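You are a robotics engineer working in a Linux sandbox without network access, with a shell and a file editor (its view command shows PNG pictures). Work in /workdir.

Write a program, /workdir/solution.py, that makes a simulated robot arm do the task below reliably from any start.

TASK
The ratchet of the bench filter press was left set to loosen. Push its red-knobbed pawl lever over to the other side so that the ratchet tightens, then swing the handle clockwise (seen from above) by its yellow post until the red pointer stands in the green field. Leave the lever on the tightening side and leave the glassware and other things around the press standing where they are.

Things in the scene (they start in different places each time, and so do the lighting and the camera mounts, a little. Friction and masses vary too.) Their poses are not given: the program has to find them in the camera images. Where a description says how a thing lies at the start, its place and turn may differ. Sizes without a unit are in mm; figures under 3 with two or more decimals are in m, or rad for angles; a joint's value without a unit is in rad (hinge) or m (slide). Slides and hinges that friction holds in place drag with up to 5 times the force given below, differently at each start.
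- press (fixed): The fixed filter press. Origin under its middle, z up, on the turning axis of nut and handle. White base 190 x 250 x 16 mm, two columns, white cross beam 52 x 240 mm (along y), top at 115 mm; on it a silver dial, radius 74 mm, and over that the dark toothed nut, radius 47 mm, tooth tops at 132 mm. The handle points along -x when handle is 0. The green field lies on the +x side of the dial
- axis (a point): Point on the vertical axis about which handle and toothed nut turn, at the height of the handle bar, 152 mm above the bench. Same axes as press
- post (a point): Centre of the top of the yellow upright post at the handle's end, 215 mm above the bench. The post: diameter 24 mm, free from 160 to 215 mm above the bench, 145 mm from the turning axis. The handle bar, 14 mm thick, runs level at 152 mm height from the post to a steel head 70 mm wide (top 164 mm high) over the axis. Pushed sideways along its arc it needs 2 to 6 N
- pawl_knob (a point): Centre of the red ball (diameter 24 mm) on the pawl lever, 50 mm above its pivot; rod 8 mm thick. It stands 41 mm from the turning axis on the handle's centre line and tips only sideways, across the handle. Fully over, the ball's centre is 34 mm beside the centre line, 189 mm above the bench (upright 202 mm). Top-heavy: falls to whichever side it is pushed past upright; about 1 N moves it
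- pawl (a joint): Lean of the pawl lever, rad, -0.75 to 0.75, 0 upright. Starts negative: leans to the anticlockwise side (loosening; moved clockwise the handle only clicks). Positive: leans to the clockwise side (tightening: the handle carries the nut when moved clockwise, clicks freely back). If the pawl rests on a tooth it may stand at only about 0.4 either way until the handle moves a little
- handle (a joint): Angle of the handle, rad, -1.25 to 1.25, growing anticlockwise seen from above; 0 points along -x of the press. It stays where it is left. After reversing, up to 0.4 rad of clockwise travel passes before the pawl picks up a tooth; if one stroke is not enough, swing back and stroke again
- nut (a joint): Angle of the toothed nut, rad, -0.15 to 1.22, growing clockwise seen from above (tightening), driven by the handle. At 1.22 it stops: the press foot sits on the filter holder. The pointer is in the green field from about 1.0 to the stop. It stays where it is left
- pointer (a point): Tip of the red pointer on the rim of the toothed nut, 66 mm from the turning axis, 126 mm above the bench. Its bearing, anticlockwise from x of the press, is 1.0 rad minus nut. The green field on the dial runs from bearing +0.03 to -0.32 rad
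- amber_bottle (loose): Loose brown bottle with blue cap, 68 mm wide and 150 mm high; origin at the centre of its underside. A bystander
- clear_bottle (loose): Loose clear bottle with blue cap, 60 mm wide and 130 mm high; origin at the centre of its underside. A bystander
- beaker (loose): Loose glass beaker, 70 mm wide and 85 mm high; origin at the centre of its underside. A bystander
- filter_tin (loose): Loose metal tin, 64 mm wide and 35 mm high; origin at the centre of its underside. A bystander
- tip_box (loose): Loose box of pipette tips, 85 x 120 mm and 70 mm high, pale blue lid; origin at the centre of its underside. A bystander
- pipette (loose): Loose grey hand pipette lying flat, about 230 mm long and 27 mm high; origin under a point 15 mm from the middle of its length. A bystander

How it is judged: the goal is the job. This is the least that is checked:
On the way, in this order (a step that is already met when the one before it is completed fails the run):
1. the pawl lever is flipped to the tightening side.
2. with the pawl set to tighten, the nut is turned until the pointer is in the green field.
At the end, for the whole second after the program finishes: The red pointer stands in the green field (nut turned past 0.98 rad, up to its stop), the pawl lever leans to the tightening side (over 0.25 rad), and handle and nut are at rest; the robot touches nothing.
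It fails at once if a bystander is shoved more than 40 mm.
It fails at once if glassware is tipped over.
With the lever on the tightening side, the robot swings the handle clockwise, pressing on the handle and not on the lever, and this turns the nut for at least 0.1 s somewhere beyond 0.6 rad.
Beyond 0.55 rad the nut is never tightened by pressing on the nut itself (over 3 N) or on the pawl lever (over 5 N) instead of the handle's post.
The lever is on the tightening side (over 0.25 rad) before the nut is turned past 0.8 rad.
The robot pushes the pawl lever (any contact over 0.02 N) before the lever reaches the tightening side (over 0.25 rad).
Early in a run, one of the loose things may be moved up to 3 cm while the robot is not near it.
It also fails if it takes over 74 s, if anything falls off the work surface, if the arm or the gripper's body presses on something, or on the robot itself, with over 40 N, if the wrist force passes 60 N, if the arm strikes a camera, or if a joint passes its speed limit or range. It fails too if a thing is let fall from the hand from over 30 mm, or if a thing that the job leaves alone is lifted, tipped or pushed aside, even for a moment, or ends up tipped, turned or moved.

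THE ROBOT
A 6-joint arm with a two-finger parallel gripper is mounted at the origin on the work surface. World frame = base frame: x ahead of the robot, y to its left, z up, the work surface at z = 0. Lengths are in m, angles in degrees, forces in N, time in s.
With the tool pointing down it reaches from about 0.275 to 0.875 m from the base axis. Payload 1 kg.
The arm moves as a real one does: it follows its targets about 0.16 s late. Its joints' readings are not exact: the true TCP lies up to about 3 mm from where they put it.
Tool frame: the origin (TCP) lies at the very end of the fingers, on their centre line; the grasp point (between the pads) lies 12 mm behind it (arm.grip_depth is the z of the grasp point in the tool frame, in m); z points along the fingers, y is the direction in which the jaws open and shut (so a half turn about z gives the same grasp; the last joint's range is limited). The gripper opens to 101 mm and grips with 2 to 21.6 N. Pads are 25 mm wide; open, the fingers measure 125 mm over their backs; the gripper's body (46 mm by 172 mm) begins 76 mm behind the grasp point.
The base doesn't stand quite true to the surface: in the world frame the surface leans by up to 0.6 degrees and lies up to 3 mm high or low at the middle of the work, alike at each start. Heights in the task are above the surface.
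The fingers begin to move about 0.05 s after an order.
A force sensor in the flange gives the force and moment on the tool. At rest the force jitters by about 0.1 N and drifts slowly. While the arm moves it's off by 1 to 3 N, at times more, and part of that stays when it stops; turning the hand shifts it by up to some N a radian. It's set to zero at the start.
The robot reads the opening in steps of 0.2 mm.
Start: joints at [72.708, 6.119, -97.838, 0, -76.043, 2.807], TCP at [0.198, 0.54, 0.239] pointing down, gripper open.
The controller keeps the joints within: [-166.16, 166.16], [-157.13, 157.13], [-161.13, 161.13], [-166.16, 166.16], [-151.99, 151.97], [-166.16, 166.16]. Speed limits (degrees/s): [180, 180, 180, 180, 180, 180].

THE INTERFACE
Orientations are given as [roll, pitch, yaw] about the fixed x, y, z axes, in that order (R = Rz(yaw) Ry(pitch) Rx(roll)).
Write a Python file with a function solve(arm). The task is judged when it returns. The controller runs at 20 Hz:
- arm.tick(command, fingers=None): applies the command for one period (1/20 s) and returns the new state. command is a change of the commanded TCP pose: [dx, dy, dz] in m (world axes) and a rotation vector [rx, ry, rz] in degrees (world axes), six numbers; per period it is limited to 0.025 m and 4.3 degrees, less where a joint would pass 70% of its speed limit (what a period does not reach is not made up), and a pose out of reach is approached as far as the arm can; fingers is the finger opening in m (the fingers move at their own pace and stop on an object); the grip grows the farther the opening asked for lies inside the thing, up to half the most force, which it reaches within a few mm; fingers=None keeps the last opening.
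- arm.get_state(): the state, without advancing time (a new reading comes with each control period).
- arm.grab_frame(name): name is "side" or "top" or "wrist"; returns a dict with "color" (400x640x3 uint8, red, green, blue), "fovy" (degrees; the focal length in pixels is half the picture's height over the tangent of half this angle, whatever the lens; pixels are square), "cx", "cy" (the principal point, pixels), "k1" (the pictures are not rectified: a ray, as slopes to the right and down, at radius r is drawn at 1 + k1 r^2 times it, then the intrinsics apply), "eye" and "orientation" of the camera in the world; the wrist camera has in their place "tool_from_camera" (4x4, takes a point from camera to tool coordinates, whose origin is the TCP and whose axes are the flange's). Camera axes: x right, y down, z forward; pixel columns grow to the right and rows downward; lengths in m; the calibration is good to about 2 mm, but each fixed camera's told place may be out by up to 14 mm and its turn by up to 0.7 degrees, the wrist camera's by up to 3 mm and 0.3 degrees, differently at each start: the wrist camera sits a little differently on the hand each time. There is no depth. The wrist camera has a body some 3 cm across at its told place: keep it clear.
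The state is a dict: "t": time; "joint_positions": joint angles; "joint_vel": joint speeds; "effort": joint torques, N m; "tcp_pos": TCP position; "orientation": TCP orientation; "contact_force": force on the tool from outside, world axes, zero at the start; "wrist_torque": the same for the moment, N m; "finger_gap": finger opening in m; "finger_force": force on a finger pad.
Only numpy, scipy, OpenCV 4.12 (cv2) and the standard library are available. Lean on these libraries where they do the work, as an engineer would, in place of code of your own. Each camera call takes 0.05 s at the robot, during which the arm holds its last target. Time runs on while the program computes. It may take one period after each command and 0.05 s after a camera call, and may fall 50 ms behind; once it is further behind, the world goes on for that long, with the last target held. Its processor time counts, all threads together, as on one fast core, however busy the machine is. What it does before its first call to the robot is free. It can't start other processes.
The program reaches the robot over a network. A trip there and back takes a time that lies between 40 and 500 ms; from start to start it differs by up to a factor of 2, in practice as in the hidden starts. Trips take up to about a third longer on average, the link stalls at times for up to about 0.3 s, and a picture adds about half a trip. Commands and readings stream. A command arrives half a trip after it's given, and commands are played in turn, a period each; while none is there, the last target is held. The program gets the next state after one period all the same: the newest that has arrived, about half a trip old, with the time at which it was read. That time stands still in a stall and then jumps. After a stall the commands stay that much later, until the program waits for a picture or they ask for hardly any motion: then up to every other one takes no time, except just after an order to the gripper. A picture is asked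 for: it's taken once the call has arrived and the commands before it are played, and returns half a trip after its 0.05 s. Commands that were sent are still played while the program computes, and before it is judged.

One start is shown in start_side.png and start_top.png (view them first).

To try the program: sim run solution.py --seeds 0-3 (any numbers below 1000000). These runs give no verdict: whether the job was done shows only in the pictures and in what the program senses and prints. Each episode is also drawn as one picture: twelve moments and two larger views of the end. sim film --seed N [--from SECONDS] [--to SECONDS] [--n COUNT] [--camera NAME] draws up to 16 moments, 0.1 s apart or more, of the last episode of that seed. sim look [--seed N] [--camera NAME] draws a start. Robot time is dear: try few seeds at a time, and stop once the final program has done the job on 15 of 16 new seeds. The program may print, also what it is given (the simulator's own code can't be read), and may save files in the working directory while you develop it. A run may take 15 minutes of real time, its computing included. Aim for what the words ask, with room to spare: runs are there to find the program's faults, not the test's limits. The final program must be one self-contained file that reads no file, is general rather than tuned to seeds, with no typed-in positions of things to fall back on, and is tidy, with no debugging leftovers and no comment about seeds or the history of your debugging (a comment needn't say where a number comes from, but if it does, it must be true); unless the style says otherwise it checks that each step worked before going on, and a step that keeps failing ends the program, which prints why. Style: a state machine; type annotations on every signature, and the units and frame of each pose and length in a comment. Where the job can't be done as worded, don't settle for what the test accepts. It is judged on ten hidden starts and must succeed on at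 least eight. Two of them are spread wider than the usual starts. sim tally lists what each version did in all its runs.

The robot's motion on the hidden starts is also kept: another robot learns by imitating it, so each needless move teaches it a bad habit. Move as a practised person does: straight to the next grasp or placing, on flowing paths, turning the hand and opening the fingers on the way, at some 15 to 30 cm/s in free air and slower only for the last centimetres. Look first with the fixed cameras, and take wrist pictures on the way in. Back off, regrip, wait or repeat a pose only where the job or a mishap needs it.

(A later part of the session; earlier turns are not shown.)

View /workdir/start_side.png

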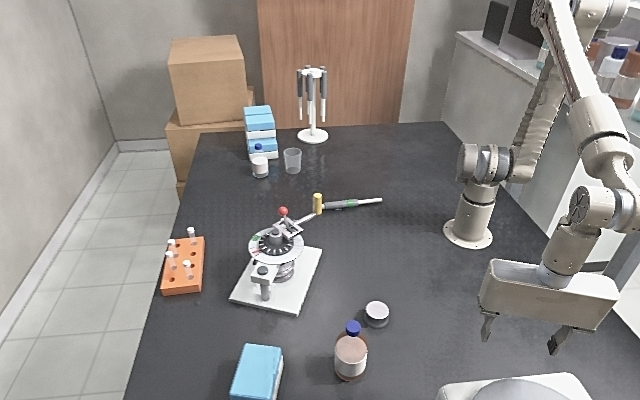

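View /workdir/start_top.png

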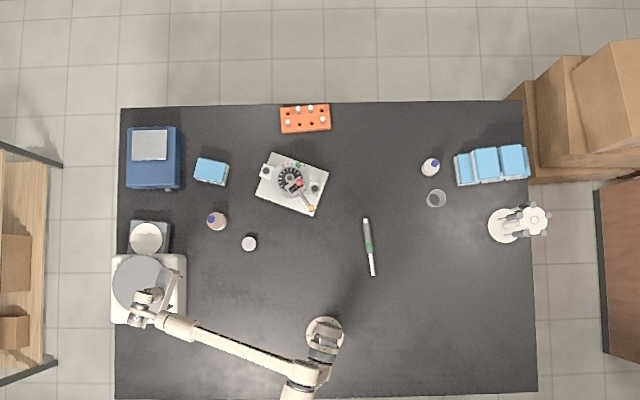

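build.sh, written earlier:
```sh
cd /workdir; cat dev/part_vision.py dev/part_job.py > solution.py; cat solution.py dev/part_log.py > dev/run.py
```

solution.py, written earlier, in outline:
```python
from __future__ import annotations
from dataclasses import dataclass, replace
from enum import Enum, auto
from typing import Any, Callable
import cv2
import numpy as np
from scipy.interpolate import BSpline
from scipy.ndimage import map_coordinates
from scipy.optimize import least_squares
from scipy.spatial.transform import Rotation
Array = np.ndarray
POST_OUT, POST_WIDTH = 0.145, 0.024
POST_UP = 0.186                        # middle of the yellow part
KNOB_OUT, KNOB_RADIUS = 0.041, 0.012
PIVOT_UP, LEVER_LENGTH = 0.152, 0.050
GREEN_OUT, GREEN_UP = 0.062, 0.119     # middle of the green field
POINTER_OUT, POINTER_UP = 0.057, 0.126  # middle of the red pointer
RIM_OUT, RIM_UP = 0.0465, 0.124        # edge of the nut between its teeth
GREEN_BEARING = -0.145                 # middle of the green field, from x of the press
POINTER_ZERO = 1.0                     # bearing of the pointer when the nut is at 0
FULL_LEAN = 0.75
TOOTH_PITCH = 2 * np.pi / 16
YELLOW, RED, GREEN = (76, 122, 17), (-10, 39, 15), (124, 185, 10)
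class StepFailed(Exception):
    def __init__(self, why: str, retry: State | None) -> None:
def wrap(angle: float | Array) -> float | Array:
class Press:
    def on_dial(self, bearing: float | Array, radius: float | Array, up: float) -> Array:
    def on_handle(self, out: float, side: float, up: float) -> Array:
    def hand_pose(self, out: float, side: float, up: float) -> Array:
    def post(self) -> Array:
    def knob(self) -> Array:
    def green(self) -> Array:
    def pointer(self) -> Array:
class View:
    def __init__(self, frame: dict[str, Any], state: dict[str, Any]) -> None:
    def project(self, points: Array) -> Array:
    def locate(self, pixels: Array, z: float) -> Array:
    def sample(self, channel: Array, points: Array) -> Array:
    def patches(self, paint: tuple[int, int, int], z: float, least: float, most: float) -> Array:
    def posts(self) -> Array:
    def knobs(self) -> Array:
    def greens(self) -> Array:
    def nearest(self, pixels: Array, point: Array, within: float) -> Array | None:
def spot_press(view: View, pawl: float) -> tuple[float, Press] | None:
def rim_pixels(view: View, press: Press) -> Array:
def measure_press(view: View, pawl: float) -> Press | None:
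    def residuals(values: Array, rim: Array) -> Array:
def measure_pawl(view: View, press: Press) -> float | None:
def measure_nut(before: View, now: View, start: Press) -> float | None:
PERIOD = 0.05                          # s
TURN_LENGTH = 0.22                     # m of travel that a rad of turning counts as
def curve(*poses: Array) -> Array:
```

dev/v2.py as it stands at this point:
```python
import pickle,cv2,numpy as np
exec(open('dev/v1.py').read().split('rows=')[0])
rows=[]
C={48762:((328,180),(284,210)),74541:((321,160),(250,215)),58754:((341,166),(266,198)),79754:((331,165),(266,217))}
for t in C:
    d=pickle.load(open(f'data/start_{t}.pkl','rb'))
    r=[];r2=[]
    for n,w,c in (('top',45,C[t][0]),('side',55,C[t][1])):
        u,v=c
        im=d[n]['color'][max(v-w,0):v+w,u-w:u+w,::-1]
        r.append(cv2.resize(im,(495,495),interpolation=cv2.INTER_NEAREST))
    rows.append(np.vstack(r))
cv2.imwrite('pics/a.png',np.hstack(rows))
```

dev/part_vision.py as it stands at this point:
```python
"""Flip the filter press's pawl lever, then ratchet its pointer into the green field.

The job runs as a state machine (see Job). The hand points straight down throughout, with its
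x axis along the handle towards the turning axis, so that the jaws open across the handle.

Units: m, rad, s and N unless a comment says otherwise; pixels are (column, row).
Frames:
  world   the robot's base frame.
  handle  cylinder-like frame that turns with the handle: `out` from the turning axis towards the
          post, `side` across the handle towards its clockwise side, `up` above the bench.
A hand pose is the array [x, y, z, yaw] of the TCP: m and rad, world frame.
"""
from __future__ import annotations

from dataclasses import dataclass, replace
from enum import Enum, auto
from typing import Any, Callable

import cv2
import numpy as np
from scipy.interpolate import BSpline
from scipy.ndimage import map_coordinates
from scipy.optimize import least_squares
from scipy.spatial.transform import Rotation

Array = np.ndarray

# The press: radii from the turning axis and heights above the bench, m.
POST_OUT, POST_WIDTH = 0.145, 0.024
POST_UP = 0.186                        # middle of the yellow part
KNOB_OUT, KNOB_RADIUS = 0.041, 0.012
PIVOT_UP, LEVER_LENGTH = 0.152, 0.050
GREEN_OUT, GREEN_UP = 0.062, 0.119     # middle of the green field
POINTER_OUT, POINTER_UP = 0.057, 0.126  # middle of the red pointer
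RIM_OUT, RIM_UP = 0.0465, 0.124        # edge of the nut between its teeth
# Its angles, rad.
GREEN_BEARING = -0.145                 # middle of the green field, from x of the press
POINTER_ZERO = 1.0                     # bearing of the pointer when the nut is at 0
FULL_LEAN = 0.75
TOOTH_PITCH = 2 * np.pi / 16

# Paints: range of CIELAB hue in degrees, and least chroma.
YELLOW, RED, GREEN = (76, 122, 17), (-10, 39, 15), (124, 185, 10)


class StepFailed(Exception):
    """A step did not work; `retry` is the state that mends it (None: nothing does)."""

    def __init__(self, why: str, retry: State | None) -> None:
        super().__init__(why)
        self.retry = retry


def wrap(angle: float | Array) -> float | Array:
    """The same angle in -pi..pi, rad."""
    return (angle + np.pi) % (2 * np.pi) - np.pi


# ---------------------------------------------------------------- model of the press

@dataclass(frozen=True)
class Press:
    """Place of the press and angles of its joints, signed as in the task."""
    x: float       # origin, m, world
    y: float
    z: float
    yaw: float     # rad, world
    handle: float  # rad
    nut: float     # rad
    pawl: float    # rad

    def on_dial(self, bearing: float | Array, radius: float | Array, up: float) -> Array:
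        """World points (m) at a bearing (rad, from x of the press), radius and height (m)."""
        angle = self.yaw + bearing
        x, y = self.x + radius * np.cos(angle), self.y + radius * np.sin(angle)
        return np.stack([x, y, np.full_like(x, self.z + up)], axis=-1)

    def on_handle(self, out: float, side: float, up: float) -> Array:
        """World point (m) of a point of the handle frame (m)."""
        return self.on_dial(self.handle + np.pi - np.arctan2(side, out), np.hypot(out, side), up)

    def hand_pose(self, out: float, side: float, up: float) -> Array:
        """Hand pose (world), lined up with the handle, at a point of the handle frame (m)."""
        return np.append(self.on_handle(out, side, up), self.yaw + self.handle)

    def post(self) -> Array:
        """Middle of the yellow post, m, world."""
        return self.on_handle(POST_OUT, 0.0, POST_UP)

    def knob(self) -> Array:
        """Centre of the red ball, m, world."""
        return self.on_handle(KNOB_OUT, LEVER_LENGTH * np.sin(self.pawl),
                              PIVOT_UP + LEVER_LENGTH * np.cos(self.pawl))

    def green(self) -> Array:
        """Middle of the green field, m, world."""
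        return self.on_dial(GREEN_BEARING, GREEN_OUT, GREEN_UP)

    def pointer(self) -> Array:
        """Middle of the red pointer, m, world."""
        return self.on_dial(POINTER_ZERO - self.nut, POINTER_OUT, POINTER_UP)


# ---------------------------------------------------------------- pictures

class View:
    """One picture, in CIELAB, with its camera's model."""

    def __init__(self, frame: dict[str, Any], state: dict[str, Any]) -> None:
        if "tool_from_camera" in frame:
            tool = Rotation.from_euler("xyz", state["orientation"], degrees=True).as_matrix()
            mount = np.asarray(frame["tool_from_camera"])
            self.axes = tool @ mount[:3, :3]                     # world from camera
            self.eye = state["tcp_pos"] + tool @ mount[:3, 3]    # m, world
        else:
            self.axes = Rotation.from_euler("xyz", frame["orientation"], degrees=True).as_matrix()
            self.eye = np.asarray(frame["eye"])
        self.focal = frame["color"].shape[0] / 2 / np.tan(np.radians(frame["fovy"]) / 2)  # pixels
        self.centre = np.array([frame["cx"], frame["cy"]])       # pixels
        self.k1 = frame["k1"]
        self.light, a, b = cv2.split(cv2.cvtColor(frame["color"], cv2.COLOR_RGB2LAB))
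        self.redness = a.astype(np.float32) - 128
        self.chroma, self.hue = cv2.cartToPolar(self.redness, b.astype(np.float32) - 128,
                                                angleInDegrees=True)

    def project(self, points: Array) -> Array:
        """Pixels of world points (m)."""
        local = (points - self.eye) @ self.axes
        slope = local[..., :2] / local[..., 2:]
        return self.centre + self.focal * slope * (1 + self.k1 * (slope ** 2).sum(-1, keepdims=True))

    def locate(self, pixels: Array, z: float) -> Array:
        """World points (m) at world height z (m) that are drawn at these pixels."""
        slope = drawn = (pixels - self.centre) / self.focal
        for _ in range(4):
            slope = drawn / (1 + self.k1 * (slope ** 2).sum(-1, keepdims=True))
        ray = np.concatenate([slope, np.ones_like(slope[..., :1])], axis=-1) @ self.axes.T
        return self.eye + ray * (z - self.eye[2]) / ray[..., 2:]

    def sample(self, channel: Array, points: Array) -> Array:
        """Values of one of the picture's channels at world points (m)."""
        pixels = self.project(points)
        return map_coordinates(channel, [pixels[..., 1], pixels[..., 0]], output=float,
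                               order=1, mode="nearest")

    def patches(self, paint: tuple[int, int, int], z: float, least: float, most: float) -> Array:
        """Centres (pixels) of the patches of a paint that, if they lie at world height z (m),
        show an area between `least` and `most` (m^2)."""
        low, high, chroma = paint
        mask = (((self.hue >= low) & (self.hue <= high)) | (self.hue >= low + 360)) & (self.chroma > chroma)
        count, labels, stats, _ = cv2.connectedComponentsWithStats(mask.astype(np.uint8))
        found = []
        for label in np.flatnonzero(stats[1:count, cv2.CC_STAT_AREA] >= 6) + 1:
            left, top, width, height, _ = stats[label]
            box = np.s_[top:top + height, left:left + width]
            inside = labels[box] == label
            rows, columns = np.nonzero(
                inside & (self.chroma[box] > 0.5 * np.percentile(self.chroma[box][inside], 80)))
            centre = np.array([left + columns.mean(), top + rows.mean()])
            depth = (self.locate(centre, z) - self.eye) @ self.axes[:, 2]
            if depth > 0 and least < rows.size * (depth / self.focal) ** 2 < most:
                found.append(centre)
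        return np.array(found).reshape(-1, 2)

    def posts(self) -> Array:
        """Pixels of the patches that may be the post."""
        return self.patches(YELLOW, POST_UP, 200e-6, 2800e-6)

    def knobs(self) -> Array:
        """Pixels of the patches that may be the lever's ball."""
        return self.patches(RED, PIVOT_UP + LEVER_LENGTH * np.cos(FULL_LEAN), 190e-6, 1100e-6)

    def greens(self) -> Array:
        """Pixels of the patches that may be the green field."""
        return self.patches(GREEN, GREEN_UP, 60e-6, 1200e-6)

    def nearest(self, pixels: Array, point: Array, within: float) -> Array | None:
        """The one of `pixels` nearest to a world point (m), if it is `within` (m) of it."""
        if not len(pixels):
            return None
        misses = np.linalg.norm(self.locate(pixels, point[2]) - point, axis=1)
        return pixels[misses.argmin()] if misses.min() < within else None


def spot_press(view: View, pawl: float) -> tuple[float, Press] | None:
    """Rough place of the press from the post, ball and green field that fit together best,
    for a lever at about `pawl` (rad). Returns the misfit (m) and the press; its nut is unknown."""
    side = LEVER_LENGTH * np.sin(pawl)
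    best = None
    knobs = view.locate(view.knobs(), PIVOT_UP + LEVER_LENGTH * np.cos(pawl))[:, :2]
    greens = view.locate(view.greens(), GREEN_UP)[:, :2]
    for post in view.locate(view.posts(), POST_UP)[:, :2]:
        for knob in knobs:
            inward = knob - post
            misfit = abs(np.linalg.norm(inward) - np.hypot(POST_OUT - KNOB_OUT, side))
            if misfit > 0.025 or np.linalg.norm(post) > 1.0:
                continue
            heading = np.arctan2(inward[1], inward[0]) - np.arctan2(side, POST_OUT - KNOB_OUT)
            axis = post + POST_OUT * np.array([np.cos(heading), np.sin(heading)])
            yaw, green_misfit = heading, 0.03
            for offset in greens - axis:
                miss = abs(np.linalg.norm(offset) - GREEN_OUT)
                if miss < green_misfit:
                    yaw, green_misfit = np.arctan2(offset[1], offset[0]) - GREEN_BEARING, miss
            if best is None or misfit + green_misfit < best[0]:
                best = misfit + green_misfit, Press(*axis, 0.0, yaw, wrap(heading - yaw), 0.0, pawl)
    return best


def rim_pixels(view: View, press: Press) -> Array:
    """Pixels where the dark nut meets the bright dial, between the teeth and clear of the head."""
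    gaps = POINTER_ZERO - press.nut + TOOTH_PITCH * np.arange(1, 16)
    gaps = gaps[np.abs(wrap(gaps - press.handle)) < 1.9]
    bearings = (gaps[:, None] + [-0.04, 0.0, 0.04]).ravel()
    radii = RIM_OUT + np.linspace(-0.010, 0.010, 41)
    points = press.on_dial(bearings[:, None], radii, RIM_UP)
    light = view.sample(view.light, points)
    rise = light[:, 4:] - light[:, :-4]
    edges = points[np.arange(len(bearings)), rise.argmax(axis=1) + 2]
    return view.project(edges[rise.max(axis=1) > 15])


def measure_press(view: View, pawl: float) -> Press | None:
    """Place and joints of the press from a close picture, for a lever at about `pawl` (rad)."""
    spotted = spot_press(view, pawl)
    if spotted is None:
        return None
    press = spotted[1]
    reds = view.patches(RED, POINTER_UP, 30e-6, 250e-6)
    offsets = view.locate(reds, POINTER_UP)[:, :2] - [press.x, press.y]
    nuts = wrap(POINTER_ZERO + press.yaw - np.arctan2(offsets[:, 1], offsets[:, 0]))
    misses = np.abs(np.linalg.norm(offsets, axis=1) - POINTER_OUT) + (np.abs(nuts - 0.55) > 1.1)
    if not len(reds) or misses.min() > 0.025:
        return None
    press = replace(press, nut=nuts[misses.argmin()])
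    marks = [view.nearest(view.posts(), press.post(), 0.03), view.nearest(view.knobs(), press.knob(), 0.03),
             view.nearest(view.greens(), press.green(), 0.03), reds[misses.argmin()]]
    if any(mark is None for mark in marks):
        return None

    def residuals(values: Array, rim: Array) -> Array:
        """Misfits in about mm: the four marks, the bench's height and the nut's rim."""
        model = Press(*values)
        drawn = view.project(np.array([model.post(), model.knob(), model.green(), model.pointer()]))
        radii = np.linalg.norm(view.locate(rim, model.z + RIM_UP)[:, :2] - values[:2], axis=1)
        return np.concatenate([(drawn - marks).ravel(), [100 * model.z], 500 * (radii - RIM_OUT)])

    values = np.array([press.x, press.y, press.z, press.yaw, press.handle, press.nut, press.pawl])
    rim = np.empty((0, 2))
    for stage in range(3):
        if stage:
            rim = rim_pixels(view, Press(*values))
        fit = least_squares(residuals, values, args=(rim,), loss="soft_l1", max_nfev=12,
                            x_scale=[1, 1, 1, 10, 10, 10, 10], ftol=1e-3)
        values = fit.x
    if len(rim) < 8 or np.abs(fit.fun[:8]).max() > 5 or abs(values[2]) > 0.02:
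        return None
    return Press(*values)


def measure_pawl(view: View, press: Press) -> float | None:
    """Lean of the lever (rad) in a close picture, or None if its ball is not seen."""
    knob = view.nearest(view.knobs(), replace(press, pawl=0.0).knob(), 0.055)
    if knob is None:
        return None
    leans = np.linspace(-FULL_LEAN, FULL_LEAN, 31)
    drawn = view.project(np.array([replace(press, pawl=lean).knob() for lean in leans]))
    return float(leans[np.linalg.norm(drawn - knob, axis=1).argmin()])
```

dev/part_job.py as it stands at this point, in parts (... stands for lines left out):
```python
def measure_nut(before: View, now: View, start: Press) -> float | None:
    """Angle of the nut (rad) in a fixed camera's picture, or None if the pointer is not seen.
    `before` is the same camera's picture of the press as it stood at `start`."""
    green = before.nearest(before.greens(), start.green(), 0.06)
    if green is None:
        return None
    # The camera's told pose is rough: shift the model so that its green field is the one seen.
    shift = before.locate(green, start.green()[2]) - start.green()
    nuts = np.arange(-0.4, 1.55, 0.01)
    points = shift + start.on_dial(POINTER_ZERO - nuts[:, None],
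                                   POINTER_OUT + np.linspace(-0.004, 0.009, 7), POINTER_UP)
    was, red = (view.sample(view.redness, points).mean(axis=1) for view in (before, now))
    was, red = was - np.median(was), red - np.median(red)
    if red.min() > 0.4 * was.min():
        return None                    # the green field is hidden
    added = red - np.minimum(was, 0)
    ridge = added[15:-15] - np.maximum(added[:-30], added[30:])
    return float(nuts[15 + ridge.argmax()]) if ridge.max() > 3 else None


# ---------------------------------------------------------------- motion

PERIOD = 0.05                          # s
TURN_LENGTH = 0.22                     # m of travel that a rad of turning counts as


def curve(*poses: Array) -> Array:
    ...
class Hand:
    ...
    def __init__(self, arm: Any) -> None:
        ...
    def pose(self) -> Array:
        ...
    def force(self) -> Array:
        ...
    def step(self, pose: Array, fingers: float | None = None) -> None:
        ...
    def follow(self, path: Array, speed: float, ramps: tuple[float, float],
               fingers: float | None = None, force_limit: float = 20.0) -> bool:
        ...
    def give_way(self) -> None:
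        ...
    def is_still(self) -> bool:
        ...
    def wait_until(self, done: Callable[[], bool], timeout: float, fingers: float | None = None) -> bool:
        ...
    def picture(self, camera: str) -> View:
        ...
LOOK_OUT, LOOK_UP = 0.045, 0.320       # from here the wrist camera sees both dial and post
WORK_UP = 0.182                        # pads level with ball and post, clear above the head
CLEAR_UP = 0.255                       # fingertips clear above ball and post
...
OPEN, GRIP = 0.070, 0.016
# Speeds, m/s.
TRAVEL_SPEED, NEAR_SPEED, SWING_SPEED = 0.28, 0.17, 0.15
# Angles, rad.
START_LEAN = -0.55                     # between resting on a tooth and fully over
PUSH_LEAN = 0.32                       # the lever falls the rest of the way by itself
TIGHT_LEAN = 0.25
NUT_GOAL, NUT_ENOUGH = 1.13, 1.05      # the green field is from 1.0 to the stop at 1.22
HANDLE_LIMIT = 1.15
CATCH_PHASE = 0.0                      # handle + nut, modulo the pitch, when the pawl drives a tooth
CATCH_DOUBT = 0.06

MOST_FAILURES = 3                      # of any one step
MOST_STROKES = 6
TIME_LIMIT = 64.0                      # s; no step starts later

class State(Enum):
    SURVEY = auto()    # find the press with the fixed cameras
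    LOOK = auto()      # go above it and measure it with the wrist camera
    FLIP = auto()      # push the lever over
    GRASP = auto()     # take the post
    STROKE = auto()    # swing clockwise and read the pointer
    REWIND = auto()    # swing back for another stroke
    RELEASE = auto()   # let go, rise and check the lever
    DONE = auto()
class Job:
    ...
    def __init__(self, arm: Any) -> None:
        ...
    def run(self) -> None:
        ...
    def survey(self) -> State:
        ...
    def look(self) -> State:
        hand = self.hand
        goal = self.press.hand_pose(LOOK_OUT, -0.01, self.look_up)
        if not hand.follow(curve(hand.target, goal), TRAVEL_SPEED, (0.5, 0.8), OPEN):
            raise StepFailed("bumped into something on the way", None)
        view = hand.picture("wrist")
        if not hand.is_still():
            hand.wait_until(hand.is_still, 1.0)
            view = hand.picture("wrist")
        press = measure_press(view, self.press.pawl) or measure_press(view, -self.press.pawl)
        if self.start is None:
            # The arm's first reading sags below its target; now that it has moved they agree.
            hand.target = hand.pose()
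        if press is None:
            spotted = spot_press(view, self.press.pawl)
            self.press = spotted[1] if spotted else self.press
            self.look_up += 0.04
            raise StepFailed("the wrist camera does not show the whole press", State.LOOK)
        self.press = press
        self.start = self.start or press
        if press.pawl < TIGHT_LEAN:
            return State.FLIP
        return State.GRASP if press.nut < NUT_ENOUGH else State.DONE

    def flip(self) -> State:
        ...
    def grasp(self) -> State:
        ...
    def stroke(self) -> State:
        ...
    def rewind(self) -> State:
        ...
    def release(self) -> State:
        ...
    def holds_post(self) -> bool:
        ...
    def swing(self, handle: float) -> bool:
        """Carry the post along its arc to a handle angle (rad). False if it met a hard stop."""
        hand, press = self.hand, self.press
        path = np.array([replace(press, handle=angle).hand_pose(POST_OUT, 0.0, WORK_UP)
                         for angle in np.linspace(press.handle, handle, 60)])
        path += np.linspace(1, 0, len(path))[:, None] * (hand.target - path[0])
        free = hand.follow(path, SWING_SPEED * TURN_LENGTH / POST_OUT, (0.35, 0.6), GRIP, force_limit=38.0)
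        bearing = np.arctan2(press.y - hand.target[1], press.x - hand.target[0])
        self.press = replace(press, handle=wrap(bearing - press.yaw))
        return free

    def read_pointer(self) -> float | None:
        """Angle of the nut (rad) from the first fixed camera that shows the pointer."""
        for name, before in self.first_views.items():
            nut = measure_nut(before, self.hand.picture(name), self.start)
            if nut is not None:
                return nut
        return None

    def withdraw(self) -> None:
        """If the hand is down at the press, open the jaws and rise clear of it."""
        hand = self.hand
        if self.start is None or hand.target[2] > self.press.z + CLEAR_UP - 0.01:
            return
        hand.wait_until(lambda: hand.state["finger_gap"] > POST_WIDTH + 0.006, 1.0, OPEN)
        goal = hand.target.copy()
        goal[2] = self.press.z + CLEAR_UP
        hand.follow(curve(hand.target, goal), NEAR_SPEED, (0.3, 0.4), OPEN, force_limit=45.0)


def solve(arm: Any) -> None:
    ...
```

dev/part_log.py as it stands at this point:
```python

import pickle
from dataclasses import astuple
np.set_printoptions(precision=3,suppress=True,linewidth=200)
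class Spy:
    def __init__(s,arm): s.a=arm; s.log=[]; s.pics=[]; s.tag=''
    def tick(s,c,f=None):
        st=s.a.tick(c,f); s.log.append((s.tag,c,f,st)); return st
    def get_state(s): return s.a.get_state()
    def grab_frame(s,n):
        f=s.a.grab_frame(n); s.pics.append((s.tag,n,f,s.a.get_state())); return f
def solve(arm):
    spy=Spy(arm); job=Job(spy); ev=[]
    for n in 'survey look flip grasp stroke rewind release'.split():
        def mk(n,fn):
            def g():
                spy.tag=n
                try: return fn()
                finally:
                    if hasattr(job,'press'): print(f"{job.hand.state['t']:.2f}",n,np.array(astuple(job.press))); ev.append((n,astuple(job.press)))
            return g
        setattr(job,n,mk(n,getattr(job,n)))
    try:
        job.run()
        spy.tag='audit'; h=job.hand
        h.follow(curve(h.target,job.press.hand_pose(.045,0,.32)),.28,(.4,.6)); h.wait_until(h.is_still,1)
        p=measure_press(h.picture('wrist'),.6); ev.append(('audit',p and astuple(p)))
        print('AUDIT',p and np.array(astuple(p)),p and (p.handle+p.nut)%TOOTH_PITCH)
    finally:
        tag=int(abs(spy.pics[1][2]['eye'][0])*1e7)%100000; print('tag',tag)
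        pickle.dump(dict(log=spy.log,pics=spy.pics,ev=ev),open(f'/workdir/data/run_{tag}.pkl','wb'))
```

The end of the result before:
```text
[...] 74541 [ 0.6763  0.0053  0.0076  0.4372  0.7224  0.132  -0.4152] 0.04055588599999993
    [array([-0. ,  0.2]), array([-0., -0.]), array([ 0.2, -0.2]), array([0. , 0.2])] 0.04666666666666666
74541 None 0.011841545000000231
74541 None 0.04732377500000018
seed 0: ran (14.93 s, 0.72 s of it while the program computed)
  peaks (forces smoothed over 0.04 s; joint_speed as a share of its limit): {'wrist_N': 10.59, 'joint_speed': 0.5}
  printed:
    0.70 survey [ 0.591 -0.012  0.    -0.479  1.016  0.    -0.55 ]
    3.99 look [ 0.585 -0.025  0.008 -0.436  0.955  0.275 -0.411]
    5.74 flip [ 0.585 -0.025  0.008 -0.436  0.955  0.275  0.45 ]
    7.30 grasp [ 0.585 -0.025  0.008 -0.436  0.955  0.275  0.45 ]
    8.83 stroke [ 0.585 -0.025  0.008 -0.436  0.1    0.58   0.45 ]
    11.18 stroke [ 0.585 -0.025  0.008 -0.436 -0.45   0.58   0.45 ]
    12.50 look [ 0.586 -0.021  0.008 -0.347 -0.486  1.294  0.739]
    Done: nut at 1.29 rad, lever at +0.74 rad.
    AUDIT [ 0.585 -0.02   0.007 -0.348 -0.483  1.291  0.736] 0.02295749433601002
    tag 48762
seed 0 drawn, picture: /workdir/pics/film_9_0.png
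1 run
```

```bash
cd /workdir; cat > dev/show.py <<'E'
import pickle,sys,cv2,numpy as np
sys.path.insert(0,'.')
from solution import *
np.set_printoptions(precision=1,suppress=True,linewidth=200)
d=pickle.load(open(f'data/run_{sys.argv[1]}.pkl','rb'))
p=Press(*[e for e in d['ev'] if e[0]=='look'][0][1])
for tag,c,f,s in d['log'][::int(sys.argv[2])]:
    if tag in('look','audit'): continue
    q=s['tcp_pos']-[p.x,p.y,p.z]; b=np.arctan2(-q[1],-q[0]); u=np.array([np.cos(b),np.sin(b),0]); t=np.array([-u[1],u[0],0]); F=s['contact_force']
    print(f"{s['t']:.2f} {tag:7s} h={wrap(b-p.yaw):.3f} r={np.hypot(*q[:2])*1e3:.1f} z={q[2]*1e3:.1f} Fin={F@u:.1f} Ft={F@t:.1f} Fz={F[2]:.1f} gap={s['finger_gap']*1e3:.1f} ff={s['finger_force']:.1f}")
ims=[]
for tag,n,f,s in d['pics']:
    im=f['color'][...,::-1]
    if n!='wrist':
        u,v=View(f,s).project(p.on_handle(0,0,.13)).astype(int); w=50 if n=='top' else 70
        im=cv2.resize(im[v-w*5//8:v+w*5//8,u-w:u+w],(640,400),interpolation=cv2.INTER_CUBIC)
    im=im.copy(); cv2.putText(im,f"{tag} {n} {s['t']:.1f}",(5,20),0,.7,(255,255,0),2); ims.append(im)
while len(ims)%3: ims.append(ims[0]*0)
cv2.imwrite('pics/a.png',np.vstack([np.hstack(ims[i:i+3]) for i in range(0,len(ims),3)]))
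E
python3 dev/show.py 48762 2
```

View /workdir/pics/a.png

```text
4.04 flip    h=0.996 r=33.3 z=317.7 Fin=2.9 Ft=-4.0 Fz=-0.2 gap=70.1 ff=0.0
4.14 flip    h=1.013 r=33.1 z=317.9 Fin=2.3 Ft=-4.3 Fz=-0.6 gap=70.1 ff=0.0
4.22 flip    h=1.021 r=33.2 z=317.8 Fin=2.7 Ft=-4.4 Fz=-0.2 gap=70.1 ff=0.0
4.34 flip    h=1.067 r=32.5 z=315.6 Fin=1.8 Ft=-4.6 Fz=-0.2 gap=70.1 ff=0.0
4.42 flip    h=1.097 r=33.2 z=308.3 Fin=2.3 Ft=-4.7 Fz=0.7 gap=70.1 ff=0.0
4.53 flip    h=1.129 r=35.2 z=293.2 Fin=2.6 Ft=-4.9 Fz=0.2 gap=70.1 ff=0.0
4.64 flip    h=1.175 r=37.4 z=273.7 Fin=2.0 Ft=-6.0 Fz=-0.4 gap=70.1 ff=0.0
4.74 flip    h=1.220 r=39.1 z=257.4 Fin=1.1 Ft=-6.0 Fz=0.0 gap=70.1 ff=0.0
4.84 flip    h=1.256 r=40.7 z=240.7 Fin=1.2 Ft=-5.6 Fz=0.3 gap=70.1 ff=0.0
4.94 flip    h=1.281 r=42.2 z=224.3 Fin=1.5 Ft=-5.5 Fz=0.2 gap=70.1 ff=0.0
5.03 flip    h=1.300 r=42.7 z=211.1 Fin=1.0 Ft=-6.1 Fz=0.1 gap=70.1 ff=0.0
5.14 flip    h=1.201 r=43.1 z=192.5 Fin=-0.2 Ft=-6.3 Fz=-2.7 gap=70.1 ff=0.0
5.24 flip    h=0.927 r=42.2 z=183.8 Fin=3.1 Ft=-5.7 Fz=-1.4 gap=70.1 ff=0.0
5.34 flip    h=0.686 r=42.1 z=184.9 Fin=3.7 Ft=-5.5 Fz=0.9 gap=70.1 ff=0.3
5.44 flip    h=0.424 r=45.9 z=184.1 Fin=4.8 Ft=-3.0 Fz=0.3 gap=70.1 ff=0.0
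5.53 flip    h=0.322 r=50.2 z=182.8 Fin=5.3 Ft=-3.1 Fz=-0.2 gap=70.1 ff=0.0
5.79 grasp   h=0.224 r=54.4 z=182.5 Fin=6.0 Ft=-2.3 Fz=-0.1 gap=70.1 ff=0.0
5.89 grasp   h=0.224 r=54.6 z=182.4 Fin=5.5 Ft=-1.9 Fz=-0.4 gap=70.1 ff=0.0
6.00 grasp   h=0.228 r=54.9 z=182.3 Fin=6.4 Ft=-0.9 Fz=-0.2 gap=70.1 ff=0.0
6.09 grasp   h=0.297 r=56.1 z=182.3 Fin=5.9 Ft=-1.0 Fz=-1.1 gap=70.1 ff=0.0
6.18 grasp   h=0.437 r=59.6 z=182.3 Fin=5.3 Ft=-2.2 Fz=0.2 gap=70.1 ff=0.0
6.30 grasp   h=0.655 r=69.6 z=182.5 Fin=3.7 Ft=-3.8 Fz=-0.2 gap=70.1 ff=0.0
6.39 grasp   h=0.784 r=81.1 z=182.7 Fin=3.9 Ft=-4.8 Fz=-0.5 gap=70.1 ff=0.0
6.50 grasp   h=0.884 r=96.9 z=182.8 Fin=2.6 Ft=-4.5 Fz=-0.6 gap=70.1 ff=0.0
6.60 grasp   h=0.935 r=112.6 z=182.9 Fin=2.6 Ft=-5.6 Fz=-0.3 gap=70.1 ff=0.0
6.69 grasp   h=0.957 r=125.5 z=182.9 Fin=4.1 Ft=-5.4 Fz=-0.2 gap=70.1 ff=0.0
6.79 grasp   h=0.965 r=135.8 z=182.9 Fin=2.3 Ft=-5.0 Fz=-0.5 gap=70.1 ff=0.0
6.90 grasp   h=0.968 r=141.5 z=182.8 Fin=2.5 Ft=-4.8 Fz=0.9 gap=70.1 ff=0.0
7.00 grasp   h=0.968 r=143.4 z=182.6 Fin=3.1 Ft=-4.3 Fz=-0.3 gap=64.3 ff=0.0
7.09 grasp   h=0.968 r=144.0 z=182.4 Fin=2.8 Ft=-4.4 Fz=-0.5 gap=52.2 ff=0.0
7.19 grasp   h=0.967 r=144.3 z=182.3 Fin=3.3 Ft=-4.7 Fz=-0.1 gap=38.1 ff=0.0
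7.30 grasp   h=0.965 r=144.4 z=182.3 Fin=3.0 Ft=-4.0 Fz=-0.2 gap=23.9 ff=11.4
7.39 stroke  h=0.965 r=144.4 z=182.3 Fin=2.9 Ft=-4.8 Fz=-0.1 gap=23.9 ff=10.8
7.49 stroke  h=0.965 r=144.4 z=182.3 Fin=3.2 Ft=-4.9 Fz=-0.4 gap=23.9 ff=10.8
7.60 stroke  h=0.965 r=144.4 z=182.3 Fin=4.1 Ft=-7.0 Fz=-1.5 gap=23.9 ff=10.8
7.69 stroke  h=0.947 r=144.2 z=182.2 Fin=4.4 Ft=-9.0 Fz=-1.9 gap=23.9 ff=10.8
7.80 stroke  h=0.871 r=144.3 z=182.2 Fin=4.4 Ft=-9.4 Fz=-1.8 gap=23.9 ff=10.8
7.89 stroke  h=0.787 r=144.4 z=182.3 Fin=4.9 Ft=-9.3 Fz=-1.4 gap=23.9 ff=10.8
7.99 stroke  h=0.688 r=144.5 z=182.3 Fin=2.9 Ft=-10.5 Fz=-1.5 gap=23.9 ff=10.8
8.09 stroke  h=0.587 r=144.6 z=182.4 Fin=4.4 Ft=-9.9 Fz=-0.1 gap=23.9 ff=10.9
8.19 stroke  h=0.495 r=144.6 z=182.4 Fin=5.2 Ft=-13.4 Fz=0.0 gap=23.9 ff=10.9
8.29 stroke  h=0.403 r=144.6 z=182.4 Fin=6.3 Ft=-14.0 Fz=-0.4 gap=23.9 ff=10.8
8.39 stroke  h=0.315 r=144.7 z=182.5 Fin=6.3 Ft=-14.5 Fz=1.9 gap=23.9 ff=10.8
8.49 stroke  h=0.243 r=144.8 z=182.6 Fin=7.3 Ft=-13.7 Fz=2.0 gap=23.9 ff=10.8
8.52 stroke  h=0.229 r=144.8 z=182.6 Fin=6.8 Ft=-13.9 Fz=1.6 gap=23.9 ff=10.8
8.93 stroke  h=0.152 r=145.0 z=182.7 Fin=7.8 Ft=-13.8 Fz=1.9 gap=23.9 ff=10.8
9.03 stroke  h=0.151 r=145.0 z=182.7 Fin=8.3 Ft=-14.3 Fz=2.4 gap=23.9 ff=10.8
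9.13 stroke  h=0.140 r=145.0 z=182.7 Fin=8.3 Ft=-14.1 Fz=2.4 gap=23.9 ff=10.8
9.23 stroke  h=0.104 r=144.9 z=182.7 Fin=8.0 Ft=-14.6 Fz=2.3 gap=24.1 ff=10.8
9.33 stroke  h=0.038 r=145.0 z=182.8 Fin=8.6 Ft=-14.2 Fz=2.9 gap=24.1 ff=10.8
9.43 stroke  h=-0.050 r=145.1 z=182.9 Fin=7.4 Ft=-14.2 Fz=5.3 gap=24.1 ff=10.8
9.53 stroke  h=-0.138 r=145.2 z=183.0 Fin=7.8 Ft=-14.1 Fz=5.2 gap=24.1 ff=10.8
9.63 stroke  h=-0.225 r=145.3 z=183.1 Fin=9.0 Ft=-13.7 Fz=6.0 gap=24.1 ff=10.8
9.73 stroke  h=-0.288 r=145.4 z=183.2 Fin=8.9 Ft=-13.5 Fz=6.1 gap=24.1 ff=10.8
9.82 stroke  h=-0.337 r=145.5 z=183.2 Fin=9.5 Ft=-13.2 Fz=6.7 gap=24.1 ff=10.8
10.28 stroke  h=-0.401 r=145.5 z=183.3 Fin=10.1 Ft=-13.2 Fz=6.8 gap=24.1 ff=10.8
10.38 stroke  h=-0.428 r=143.7 z=181.5 Fin=12.7 Ft=-7.5 Fz=-0.1 gap=31.8 ff=0.6
10.47 stroke  h=-0.442 r=142.7 z=181.7 Fin=13.9 Ft=-5.7 Fz=-0.1 gap=44.1 ff=0.0
10.58 stroke  h=-0.447 r=142.7 z=182.1 Fin=14.0 Ft=-5.3 Fz=-0.4 gap=59.6 ff=0.0
10.67 stroke  h=-0.444 r=143.2 z=183.0 Fin=14.7 Ft=-5.2 Fz=-0.3 gap=67.9 ff=0.0
10.78 stroke  h=-0.441 r=143.5 z=190.1 Fin=13.8 Ft=-6.6 Fz=-0.9 gap=69.9 ff=0.0
10.88 stroke  h=-0.450 r=143.0 z=205.9 Fin=14.3 Ft=-5.4 Fz=-0.1 gap=69.9 ff=0.0
10.98 stroke  h=-0.455 r=142.7 z=222.6 Fin=14.8 Ft=-5.2 Fz=-0.7 gap=70.1 ff=0.0
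11.08 stroke  h=-0.456 r=142.6 z=237.6 Fin=14.6 Ft=-5.8 Fz=-1.4 gap=70.1 ff=0.0
11.18 stroke  h=-0.456 r=142.5 z=247.5 Fin=13.6 Ft=-6.0 Fz=-0.5 gap=70.1 ff=0.0
```

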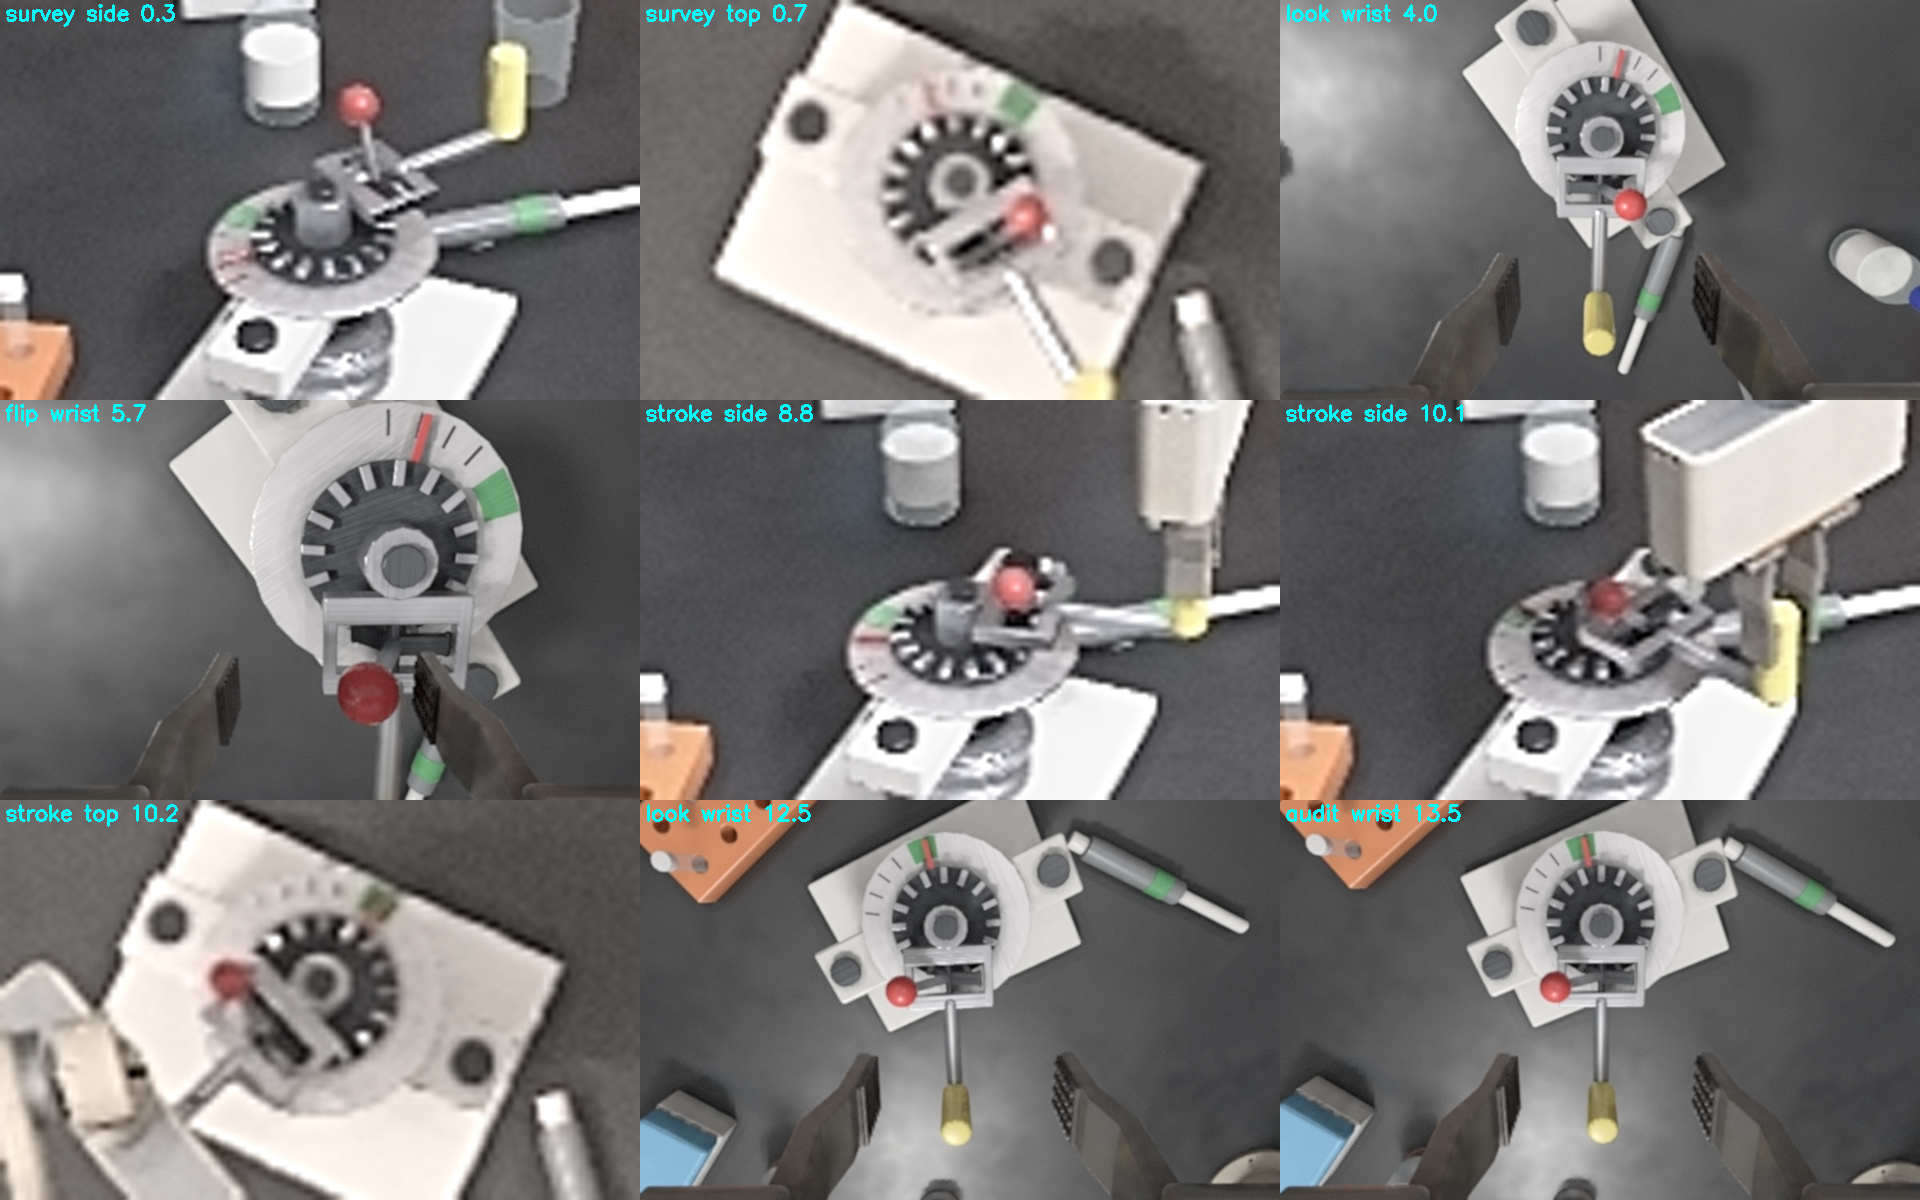

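```bash
cd /workdir; cat > dev/prof.py <<'E'
import pickle,sys,cv2,numpy as np
sys.path.insert(0,'.')
from solution import *
np.set_printoptions(precision=0,suppress=True,linewidth=250)
d=pickle.load(open(f'data/run_{sys.argv[1]}.pkl','rb'))
p=Press(*[e for e in d['ev'] if e[0]=='look'][0][1])
B={n:View(f,s) for tag,n,f,s in d['pics'] if tag=='survey'}
nuts=np.arange(0,1.55,.04); print(nuts*100)
for tag,n,f,s in d['pics']:
    if n=='wrist':
        v=View(f,s)
        if tag=='flip': print('flip px',v.patches(GREEN,.12,1e-5,1e-2),v.project(p.green()),v.patches(RED,.12,1e-5,1e-2),v.project(p.pointer()),v.project(replace(p,pawl=.42).knob()),v.chroma[285:300,360:375].mean(),v.hue[285:300,360:375].mean())
        continue
    b=B[n]; g=b.nearest(b.greens(),p.green(),.06); sh=b.locate(g,p.green()[2])-p.green()
    pts=sh+p.on_dial(POINTER_ZERO-nuts[:,None],POINTER_OUT+np.linspace(-.004,.009,7),POINTER_UP)
    v=View(f,s); print(tag,n,round(s['t'],2)); print(v.sample(v.redness,pts).mean(1)); print(v.sample(v.light,pts).mean(1))
E
python3 dev/prof.py 48762
```

```text
[  0.   4.   8.  12.  16.  20.  24.  28.  32.  36.  40.  44.  48.  52.  56.  60.  64.  68.  72.  76.  80.  84.  88.  92.  96. 100. 104. 108. 112. 116. 120. 124. 128. 132. 136. 140. 144. 148. 152.]
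survey side 0.33
[  6.   7.   8.   9.  10.  11.  11.  10.  10.   9.   7.   6.   4.   3.   2.   1.  -0.  -2.  -3.  -5.  -7.  -9. -11. -13. -14. -14. -14. -14. -13. -11.  -9.  -7.  -5.  -3.  -2.  -0.   1.   1.   1.]
[184. 177. 170. 160. 146. 158. 186. 189. 174. 178. 189. 194. 196. 197. 198. 193. 189. 197. 204. 198. 187. 179. 182. 186. 188. 188. 186. 180. 180. 176. 180. 193. 191. 187. 187. 178. 176. 183. 179.]
survey top 0.7
[  3.   4.   5.   6.   7.   8.   8.   8.   8.   7.   5.   5.   4.   3.   3.   3.   3.   2.   2.   2.   1.  -0.  -2.  -4.  -6.  -9. -12. -15. -16. -17. -17. -15. -13. -10.  -7.  -4.  -2.  -0.   1.]
[217. 222. 224. 222. 215. 196. 178. 180. 197. 210. 217. 208. 202. 212. 221. 228. 230. 220. 205. 213. 221. 229. 233. 233. 221. 194. 170. 162. 163. 165. 165. 163. 160. 182. 212. 226. 228. 226. 224.]
flip px [[496.  96.]
 [427. 368.]] [502.  94.] [[421.  37.]
 [368. 294.]] [427.  35.] [369. 293.] 32.02959 26.07427
stroke side 8.83
[  3.   3.   3.   3.   4.   4.   5.   5.   6.   7.   8.  10.  11.  12.  14.  12.  10.   8.   5.   1.  -2.  -6.  -9. -12. -14. -15. -15. -15. -14. -12. -10.  -7.  -4.  -3.  -1.   0.   1.   1.   1.]
[203. 206. 206. 202. 200. 202. 207. 213. 213. 206. 196. 182. 167. 142. 118. 151. 186. 199. 209. 205. 195. 190. 196. 201. 201. 200. 197. 190. 192. 188. 193. 207. 203. 200. 199. 186. 189. 196. 188.]
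stroke side 10.05
[ 2.  2.  2.  2.  2.  2.  2.  2.  2.  2.  2.  2.  2.  1.  1.  1.  0. -1. -1. -2. -3. -4. -5. -5. -4. -4. -2. -1.  1.  2.  2.  3.  3.  3.  2.  2.  3.  2.  2.]
[179. 178. 180. 177. 172. 173. 176. 176. 177. 177. 176. 174. 172. 171. 170. 165. 159. 167. 175. 169. 155. 140. 139. 139. 129. 116. 101.  82.  82. 107. 140. 156. 155. 157. 159. 149. 146. 152. 150.]
stroke top 10.17
[ 2.  2.  2.  2.  2.  2.  2.  2.  2.  2.  2.  2.  2.  2.  2.  2.  2.  2.  2.  2.  1.  1. -0. -1. -2. -3. -4. -3. -2. -2. -1. -0.  0.  1.  1.  1.  1.  2.  2.]
[203. 207. 210. 211. 206. 194. 193. 197. 203. 205. 205. 192. 184. 191. 197. 201. 202. 193. 179. 184. 191. 197. 198. 197. 185. 157. 129. 112. 111. 117. 118. 113. 106. 134. 170. 188. 193. 195. 194.]
```

```bash
cd /workdir; python3 - <<'E'
import re
v=open('dev/part_vision.py').read()
v=v.replace('''def measure_press(view: View, pawl: float) -> Press | None:
    """Place and joints of the press from a close picture, for a lever at about `pawl` (rad)."""
    spotted = spot_press(view, pawl)
    if spotted is None:
        return None
    press = spotted[1]
''','''def measure_press(view: View, pawl: float, yaw: float | None) -> Press | None:
    """Place and joints of the press from a close picture, for a lever at about `pawl` (rad).
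    A known `yaw` (rad, world) stands in for the green field, which the pointer may cover."""
    spotted = spot_press(view, pawl)
    if spotted is None:
        return None
    press = spotted[1]
    if yaw is not None:
        press = replace(press, yaw=yaw, handle=wrap(press.yaw + press.handle - yaw))
''')
v=v.replace('''    marks = [view.nearest(view.posts(), press.post(), 0.03), view.nearest(view.knobs(), press.knob(), 0.03),
             view.nearest(view.greens(), press.green(), 0.03), reds[misses.argmin()]]
''','''    marks = [view.nearest(view.posts(), press.post(), 0.03),
             view.nearest(view.knobs(), press.knob(), 0.03), reds[misses.argmin()]]
    if yaw is None:
        marks.append(view.nearest(view.greens(), press.green(), 0.03))
''')
v=v.replace('''the four marks, the bench's height and the nut's rim."""''','''the marks, the known yaw, the bench's height and the nut's rim."""''')
v=v.replace('''model.knob(), model.green(), model.pointer()]))''','''model.knob(), model.pointer(), model.green()]))''')
v=v.replace('''        return np.concatenate([(drawn - marks).ravel(), [100 * model.z], 500 * (radii - RIM_OUT)])''','''        turn = 0.0 if yaw is None else model.yaw - yaw
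        return np.concatenate([(drawn[:len(marks)] - marks).ravel(), [500 * turn, 100 * model.z],
                               500 * (radii - RIM_OUT)])''')
v=v.replace("np.abs(fit.fun[:8]).max()","np.abs(fit.fun[:2 * len(marks)]).max()")
open('dev/part_vision.py','w').write(v)
j=open('dev/part_job.py').read()
j=j.replace('np.arange(-0.4, 1.55, 0.01)','np.arange(-0.4, 1.36, 0.01)')
a=j.index('    if red.min() > 0.4'); b=j.index('# ---------------------------------------------------------------- motion')
j=j[:a]+'''    # Colour is blurred: take out most of the field's green, not all, for shade weakens it.
    red -= 0.6 * np.minimum(was, 0)
    peak = red.argmax()
    return float(nuts[peak]) if red[peak] > 3 and 0 < peak < len(nuts) - 1 else None


'''+j[b:]
j=j.replace('''        press = measure_press(view, self.press.pawl) or measure_press(view, -self.press.pawl)
''','''        yaw = self.start.yaw if self.start else None
        press = measure_press(view, self.press.pawl, yaw) or measure_press(view, -self.press.pawl, yaw)
''')
a=j.index('        bearing = np.arctan2(press.y - hand.target[1]'); b=j.index('    def withdraw')
j=j[:a]+'''        hand.wait_until(hand.is_still, 0.6)
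        return free

    def handle_angle(self, pose: Array) -> float:
        """Angle of the handle (rad) whose post is held at a hand pose (world)."""
        return wrap(np.arctan2(self.press.y - pose[1], self.press.x - pose[0]) - self.press.yaw)

    def read_pointer(self) -> float | None:
        """Angle of the nut (rad) after a stroke, or None if in doubt. The fixed cameras tell
        which tooth the pawl is driving; the handle's angle then gives the nut's exactly."""
        readings = [measure_nut(before, self.hand.picture(name), self.start)
                    for name, before in self.first_views.items()]
        print('readings',readings)
        # A hidden green field can pass for a pointer on it, so believe the lower reading.
        seen = min((nut for nut in readings if nut is not None), default=None)
        self.press = replace(self.press, handle=self.handle_angle(self.hand.pose()))
        if seen is None:
            return None
        miss = wrap((CATCH_PHASE - self.press.handle - seen) * TEETH) / TEETH
        return seen + miss if abs(miss) < 0.15 else None

'''+j[b:]
j=j.replace('''        path = np.array([replace(press, handle=angle).hand_pose(POST_OUT, 0.0, WORK_UP)
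                         for angle in np.linspace(press.handle, handle, 60)])''','''        path = np.array([replace(press, handle=angle).hand_pose(POST_OUT, 0.0, WORK_UP)
                         for angle in np.linspace(self.handle_angle(hand.target), handle, 60)])''')
j=j.replace('''        hand.wait_until(hand.is_still, 0.6)
        return free''','''        hand.wait_until(hand.is_still, 0.6)
        self.press = replace(press, handle=self.handle_angle(hand.pose()))
        return free''').replace('''        self.press = replace(self.press, handle=self.handle_angle(self.hand.pose()))
''','')
j=j.replace('CATCH_PHASE = 0.0   ','CATCH_PHASE = 0.025 ').replace('1.13, 1.05 ','1.16, 1.05 ')
open('dev/part_job.py','w').write(j)
E
sed -i 's|^TOOTH_PITCH = .*|TEETH = 16\nTOOTH_PITCH = 2 * np.pi / TEETH|; s/np.arange(1, 16)/np.arange(1, TEETH)/' dev/part_vision.py
sed -i "s/measure_press(h.picture('wrist'),.6)/measure_press(h.picture('wrist'),.6,job.start.yaw)/; s/np.array(astuple(job.press))); ev/np.array(astuple(job.press)),round((job.press.handle+job.press.nut)%TOOTH_PITCH,3)); ev/" dev/part_log.py
sh dev/build.sh; sim run dev/run.py --seeds 1-4
```

```text
seed 1: ran (15.02 s, 0.33 s of it while the program computed)
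  peaks (forces smoothed over 0.04 s; joint_speed as a share of its limit): {'wrist_N': 9.42, 'joint_speed': 0.41}
  printed:
    0.55 survey [ 0.67   0.02   0.     0.393  0.803  0.    -0.55 ] 0.018
    4.04 look [ 0.678  0.005  0.009  0.434  0.725  0.128 -0.411] 0.068
    5.89 flip [0.678 0.005 0.009 0.434 0.725 0.128 0.45 ] 0.068
    7.49 grasp [0.678 0.005 0.009 0.434 0.725 0.128 0.45 ] 0.068
    readings [0.6200000000000009, 0.700000000000001]
    9.63 stroke [ 0.678  0.005  0.009  0.434 -0.307  0.724  0.45 ] 0.025
    readings [1.0300000000000011, None]
    11.13 stroke [ 0.678  0.005  0.009  0.434 -0.686  1.104  0.45 ] 0.025
    12.37 release [ 0.678  0.005  0.009  0.434 -0.686  1.104  0.75 ] 0.025
    Done: nut at 1.10 rad, lever at +0.75 rad.
    AUDIT [ 0.678  0.01   0.009  0.434 -0.688  1.103  0.737] 0.022423634049672625
    tag 74541
seed 2: ran (13.93 s, 0.4 s of it while the program computed)
  peaks (forces smoothed over 0.04 s; joint_speed as a share of its limit): {'wrist_N': 9.44, 'joint_speed': 0.45}
  printed:
    0.68 survey [ 0.663 -0.063  0.    -0.406  0.971  0.    -0.55 ] 0.185
    4.25 look [ 0.645 -0.082  0.005 -0.325  0.854  0.225 -0.393] 0.293
    6.12 flip [ 0.645 -0.082  0.005 -0.325  0.854  0.225  0.5  ] 0.293
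    7.67 grasp [ 0.645 -0.082  0.005 -0.325  0.854  0.225  0.5  ] 0.293
    readings [1.0200000000000014, 1.0600000000000014]
    10.07 stroke [ 0.645 -0.082  0.005 -0.325 -0.291  1.102  0.5  ] 0.025
    11.30 release [ 0.645 -0.082  0.005 -0.325 -0.291  1.102  0.75 ] 0.025
    Done: nut at 1.10 rad, lever at +0.75 rad.
    AUDIT [ 0.642 -0.076  0.005 -0.325 -0.295  1.092  0.751] 0.011835156113859213
    tag 58754
seed 3: ran (14.9 s, 0.36 s of it while the program computed)
  peaks (forces smoothed over 0.04 s; joint_speed as a share of its limit): {'wrist_N': 9.58, 'joint_speed': 0.42}
  printed:
    0.57 survey [ 0.622 -0.018  0.     0.408  0.648  0.    -0.55 ] 0.255
    4.00 look [ 0.623 -0.005  0.007  0.384  0.642  0.135 -0.406] 0.384
    5.83 flip [ 0.623 -0.005  0.007  0.384  0.642  0.135  0.45 ] 0.384
    7.42 grasp [ 0.623 -0.005  0.007  0.384  0.642  0.135  0.45 ] 0.384
    readings [0.6100000000000009, 0.6700000000000009]
    9.56 stroke [ 0.623 -0.005  0.007  0.384 -0.283  0.701  0.45 ] 0.025
    readings [1.0300000000000011, None]
    11.05 stroke [ 0.623 -0.005  0.007  0.384 -0.67   1.088  0.45 ] 0.025
    12.23 release [ 0.623 -0.005  0.007  0.384 -0.67   1.088  0.75 ] 0.025
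    Done: nut at 1.09 rad, lever at +0.75 rad.
    AUDIT [ 0.621 -0.003  0.008  0.384 -0.689  1.089  0.765] 0.0071360270211854315
    tag 79754
seed 4: ran (14.5 s, 0.41 s of it while the program computed)
  peaks (forces smoothed over 0.04 s; joint_speed as a share of its limit): {'wrist_N': 9.46, 'joint_speed': 0.44}
  printed:
    0.61 survey [ 0.618 -0.075  0.    -0.656  0.862  0.    -0.55 ] 0.077
    4.22 look [ 0.621 -0.078  0.007 -0.647  0.87   0.122 -0.66 ] 0.207
    6.19 flip [ 0.621 -0.078  0.007 -0.647  0.87   0.122  0.7  ] 0.207
    7.84 grasp [ 0.621 -0.078  0.007 -0.647  0.87   0.122  0.7  ] 0.207
    readings [1.0800000000000014, 1.0600000000000014]
    10.31 stroke [ 0.621 -0.078  0.007 -0.647 -0.294  1.104  0.7  ] 0.025
    11.61 release [ 0.621 -0.078  0.007 -0.647 -0.294  1.104  0.7  ] 0.025
    Done: nut at 1.10 rad, lever at +0.70 rad.
    AUDIT None None
    tag 1510
seed 1 drawn, picture: /workdir/pics/film_13_1.png
seed 2 drawn, picture: /workdir/pics/film_13_2.png
seed 3 drawn, picture: /workdir/pics/film_13_3.png
seed 4 drawn, picture: /workdir/pics/film_13_4.png
4 run
```

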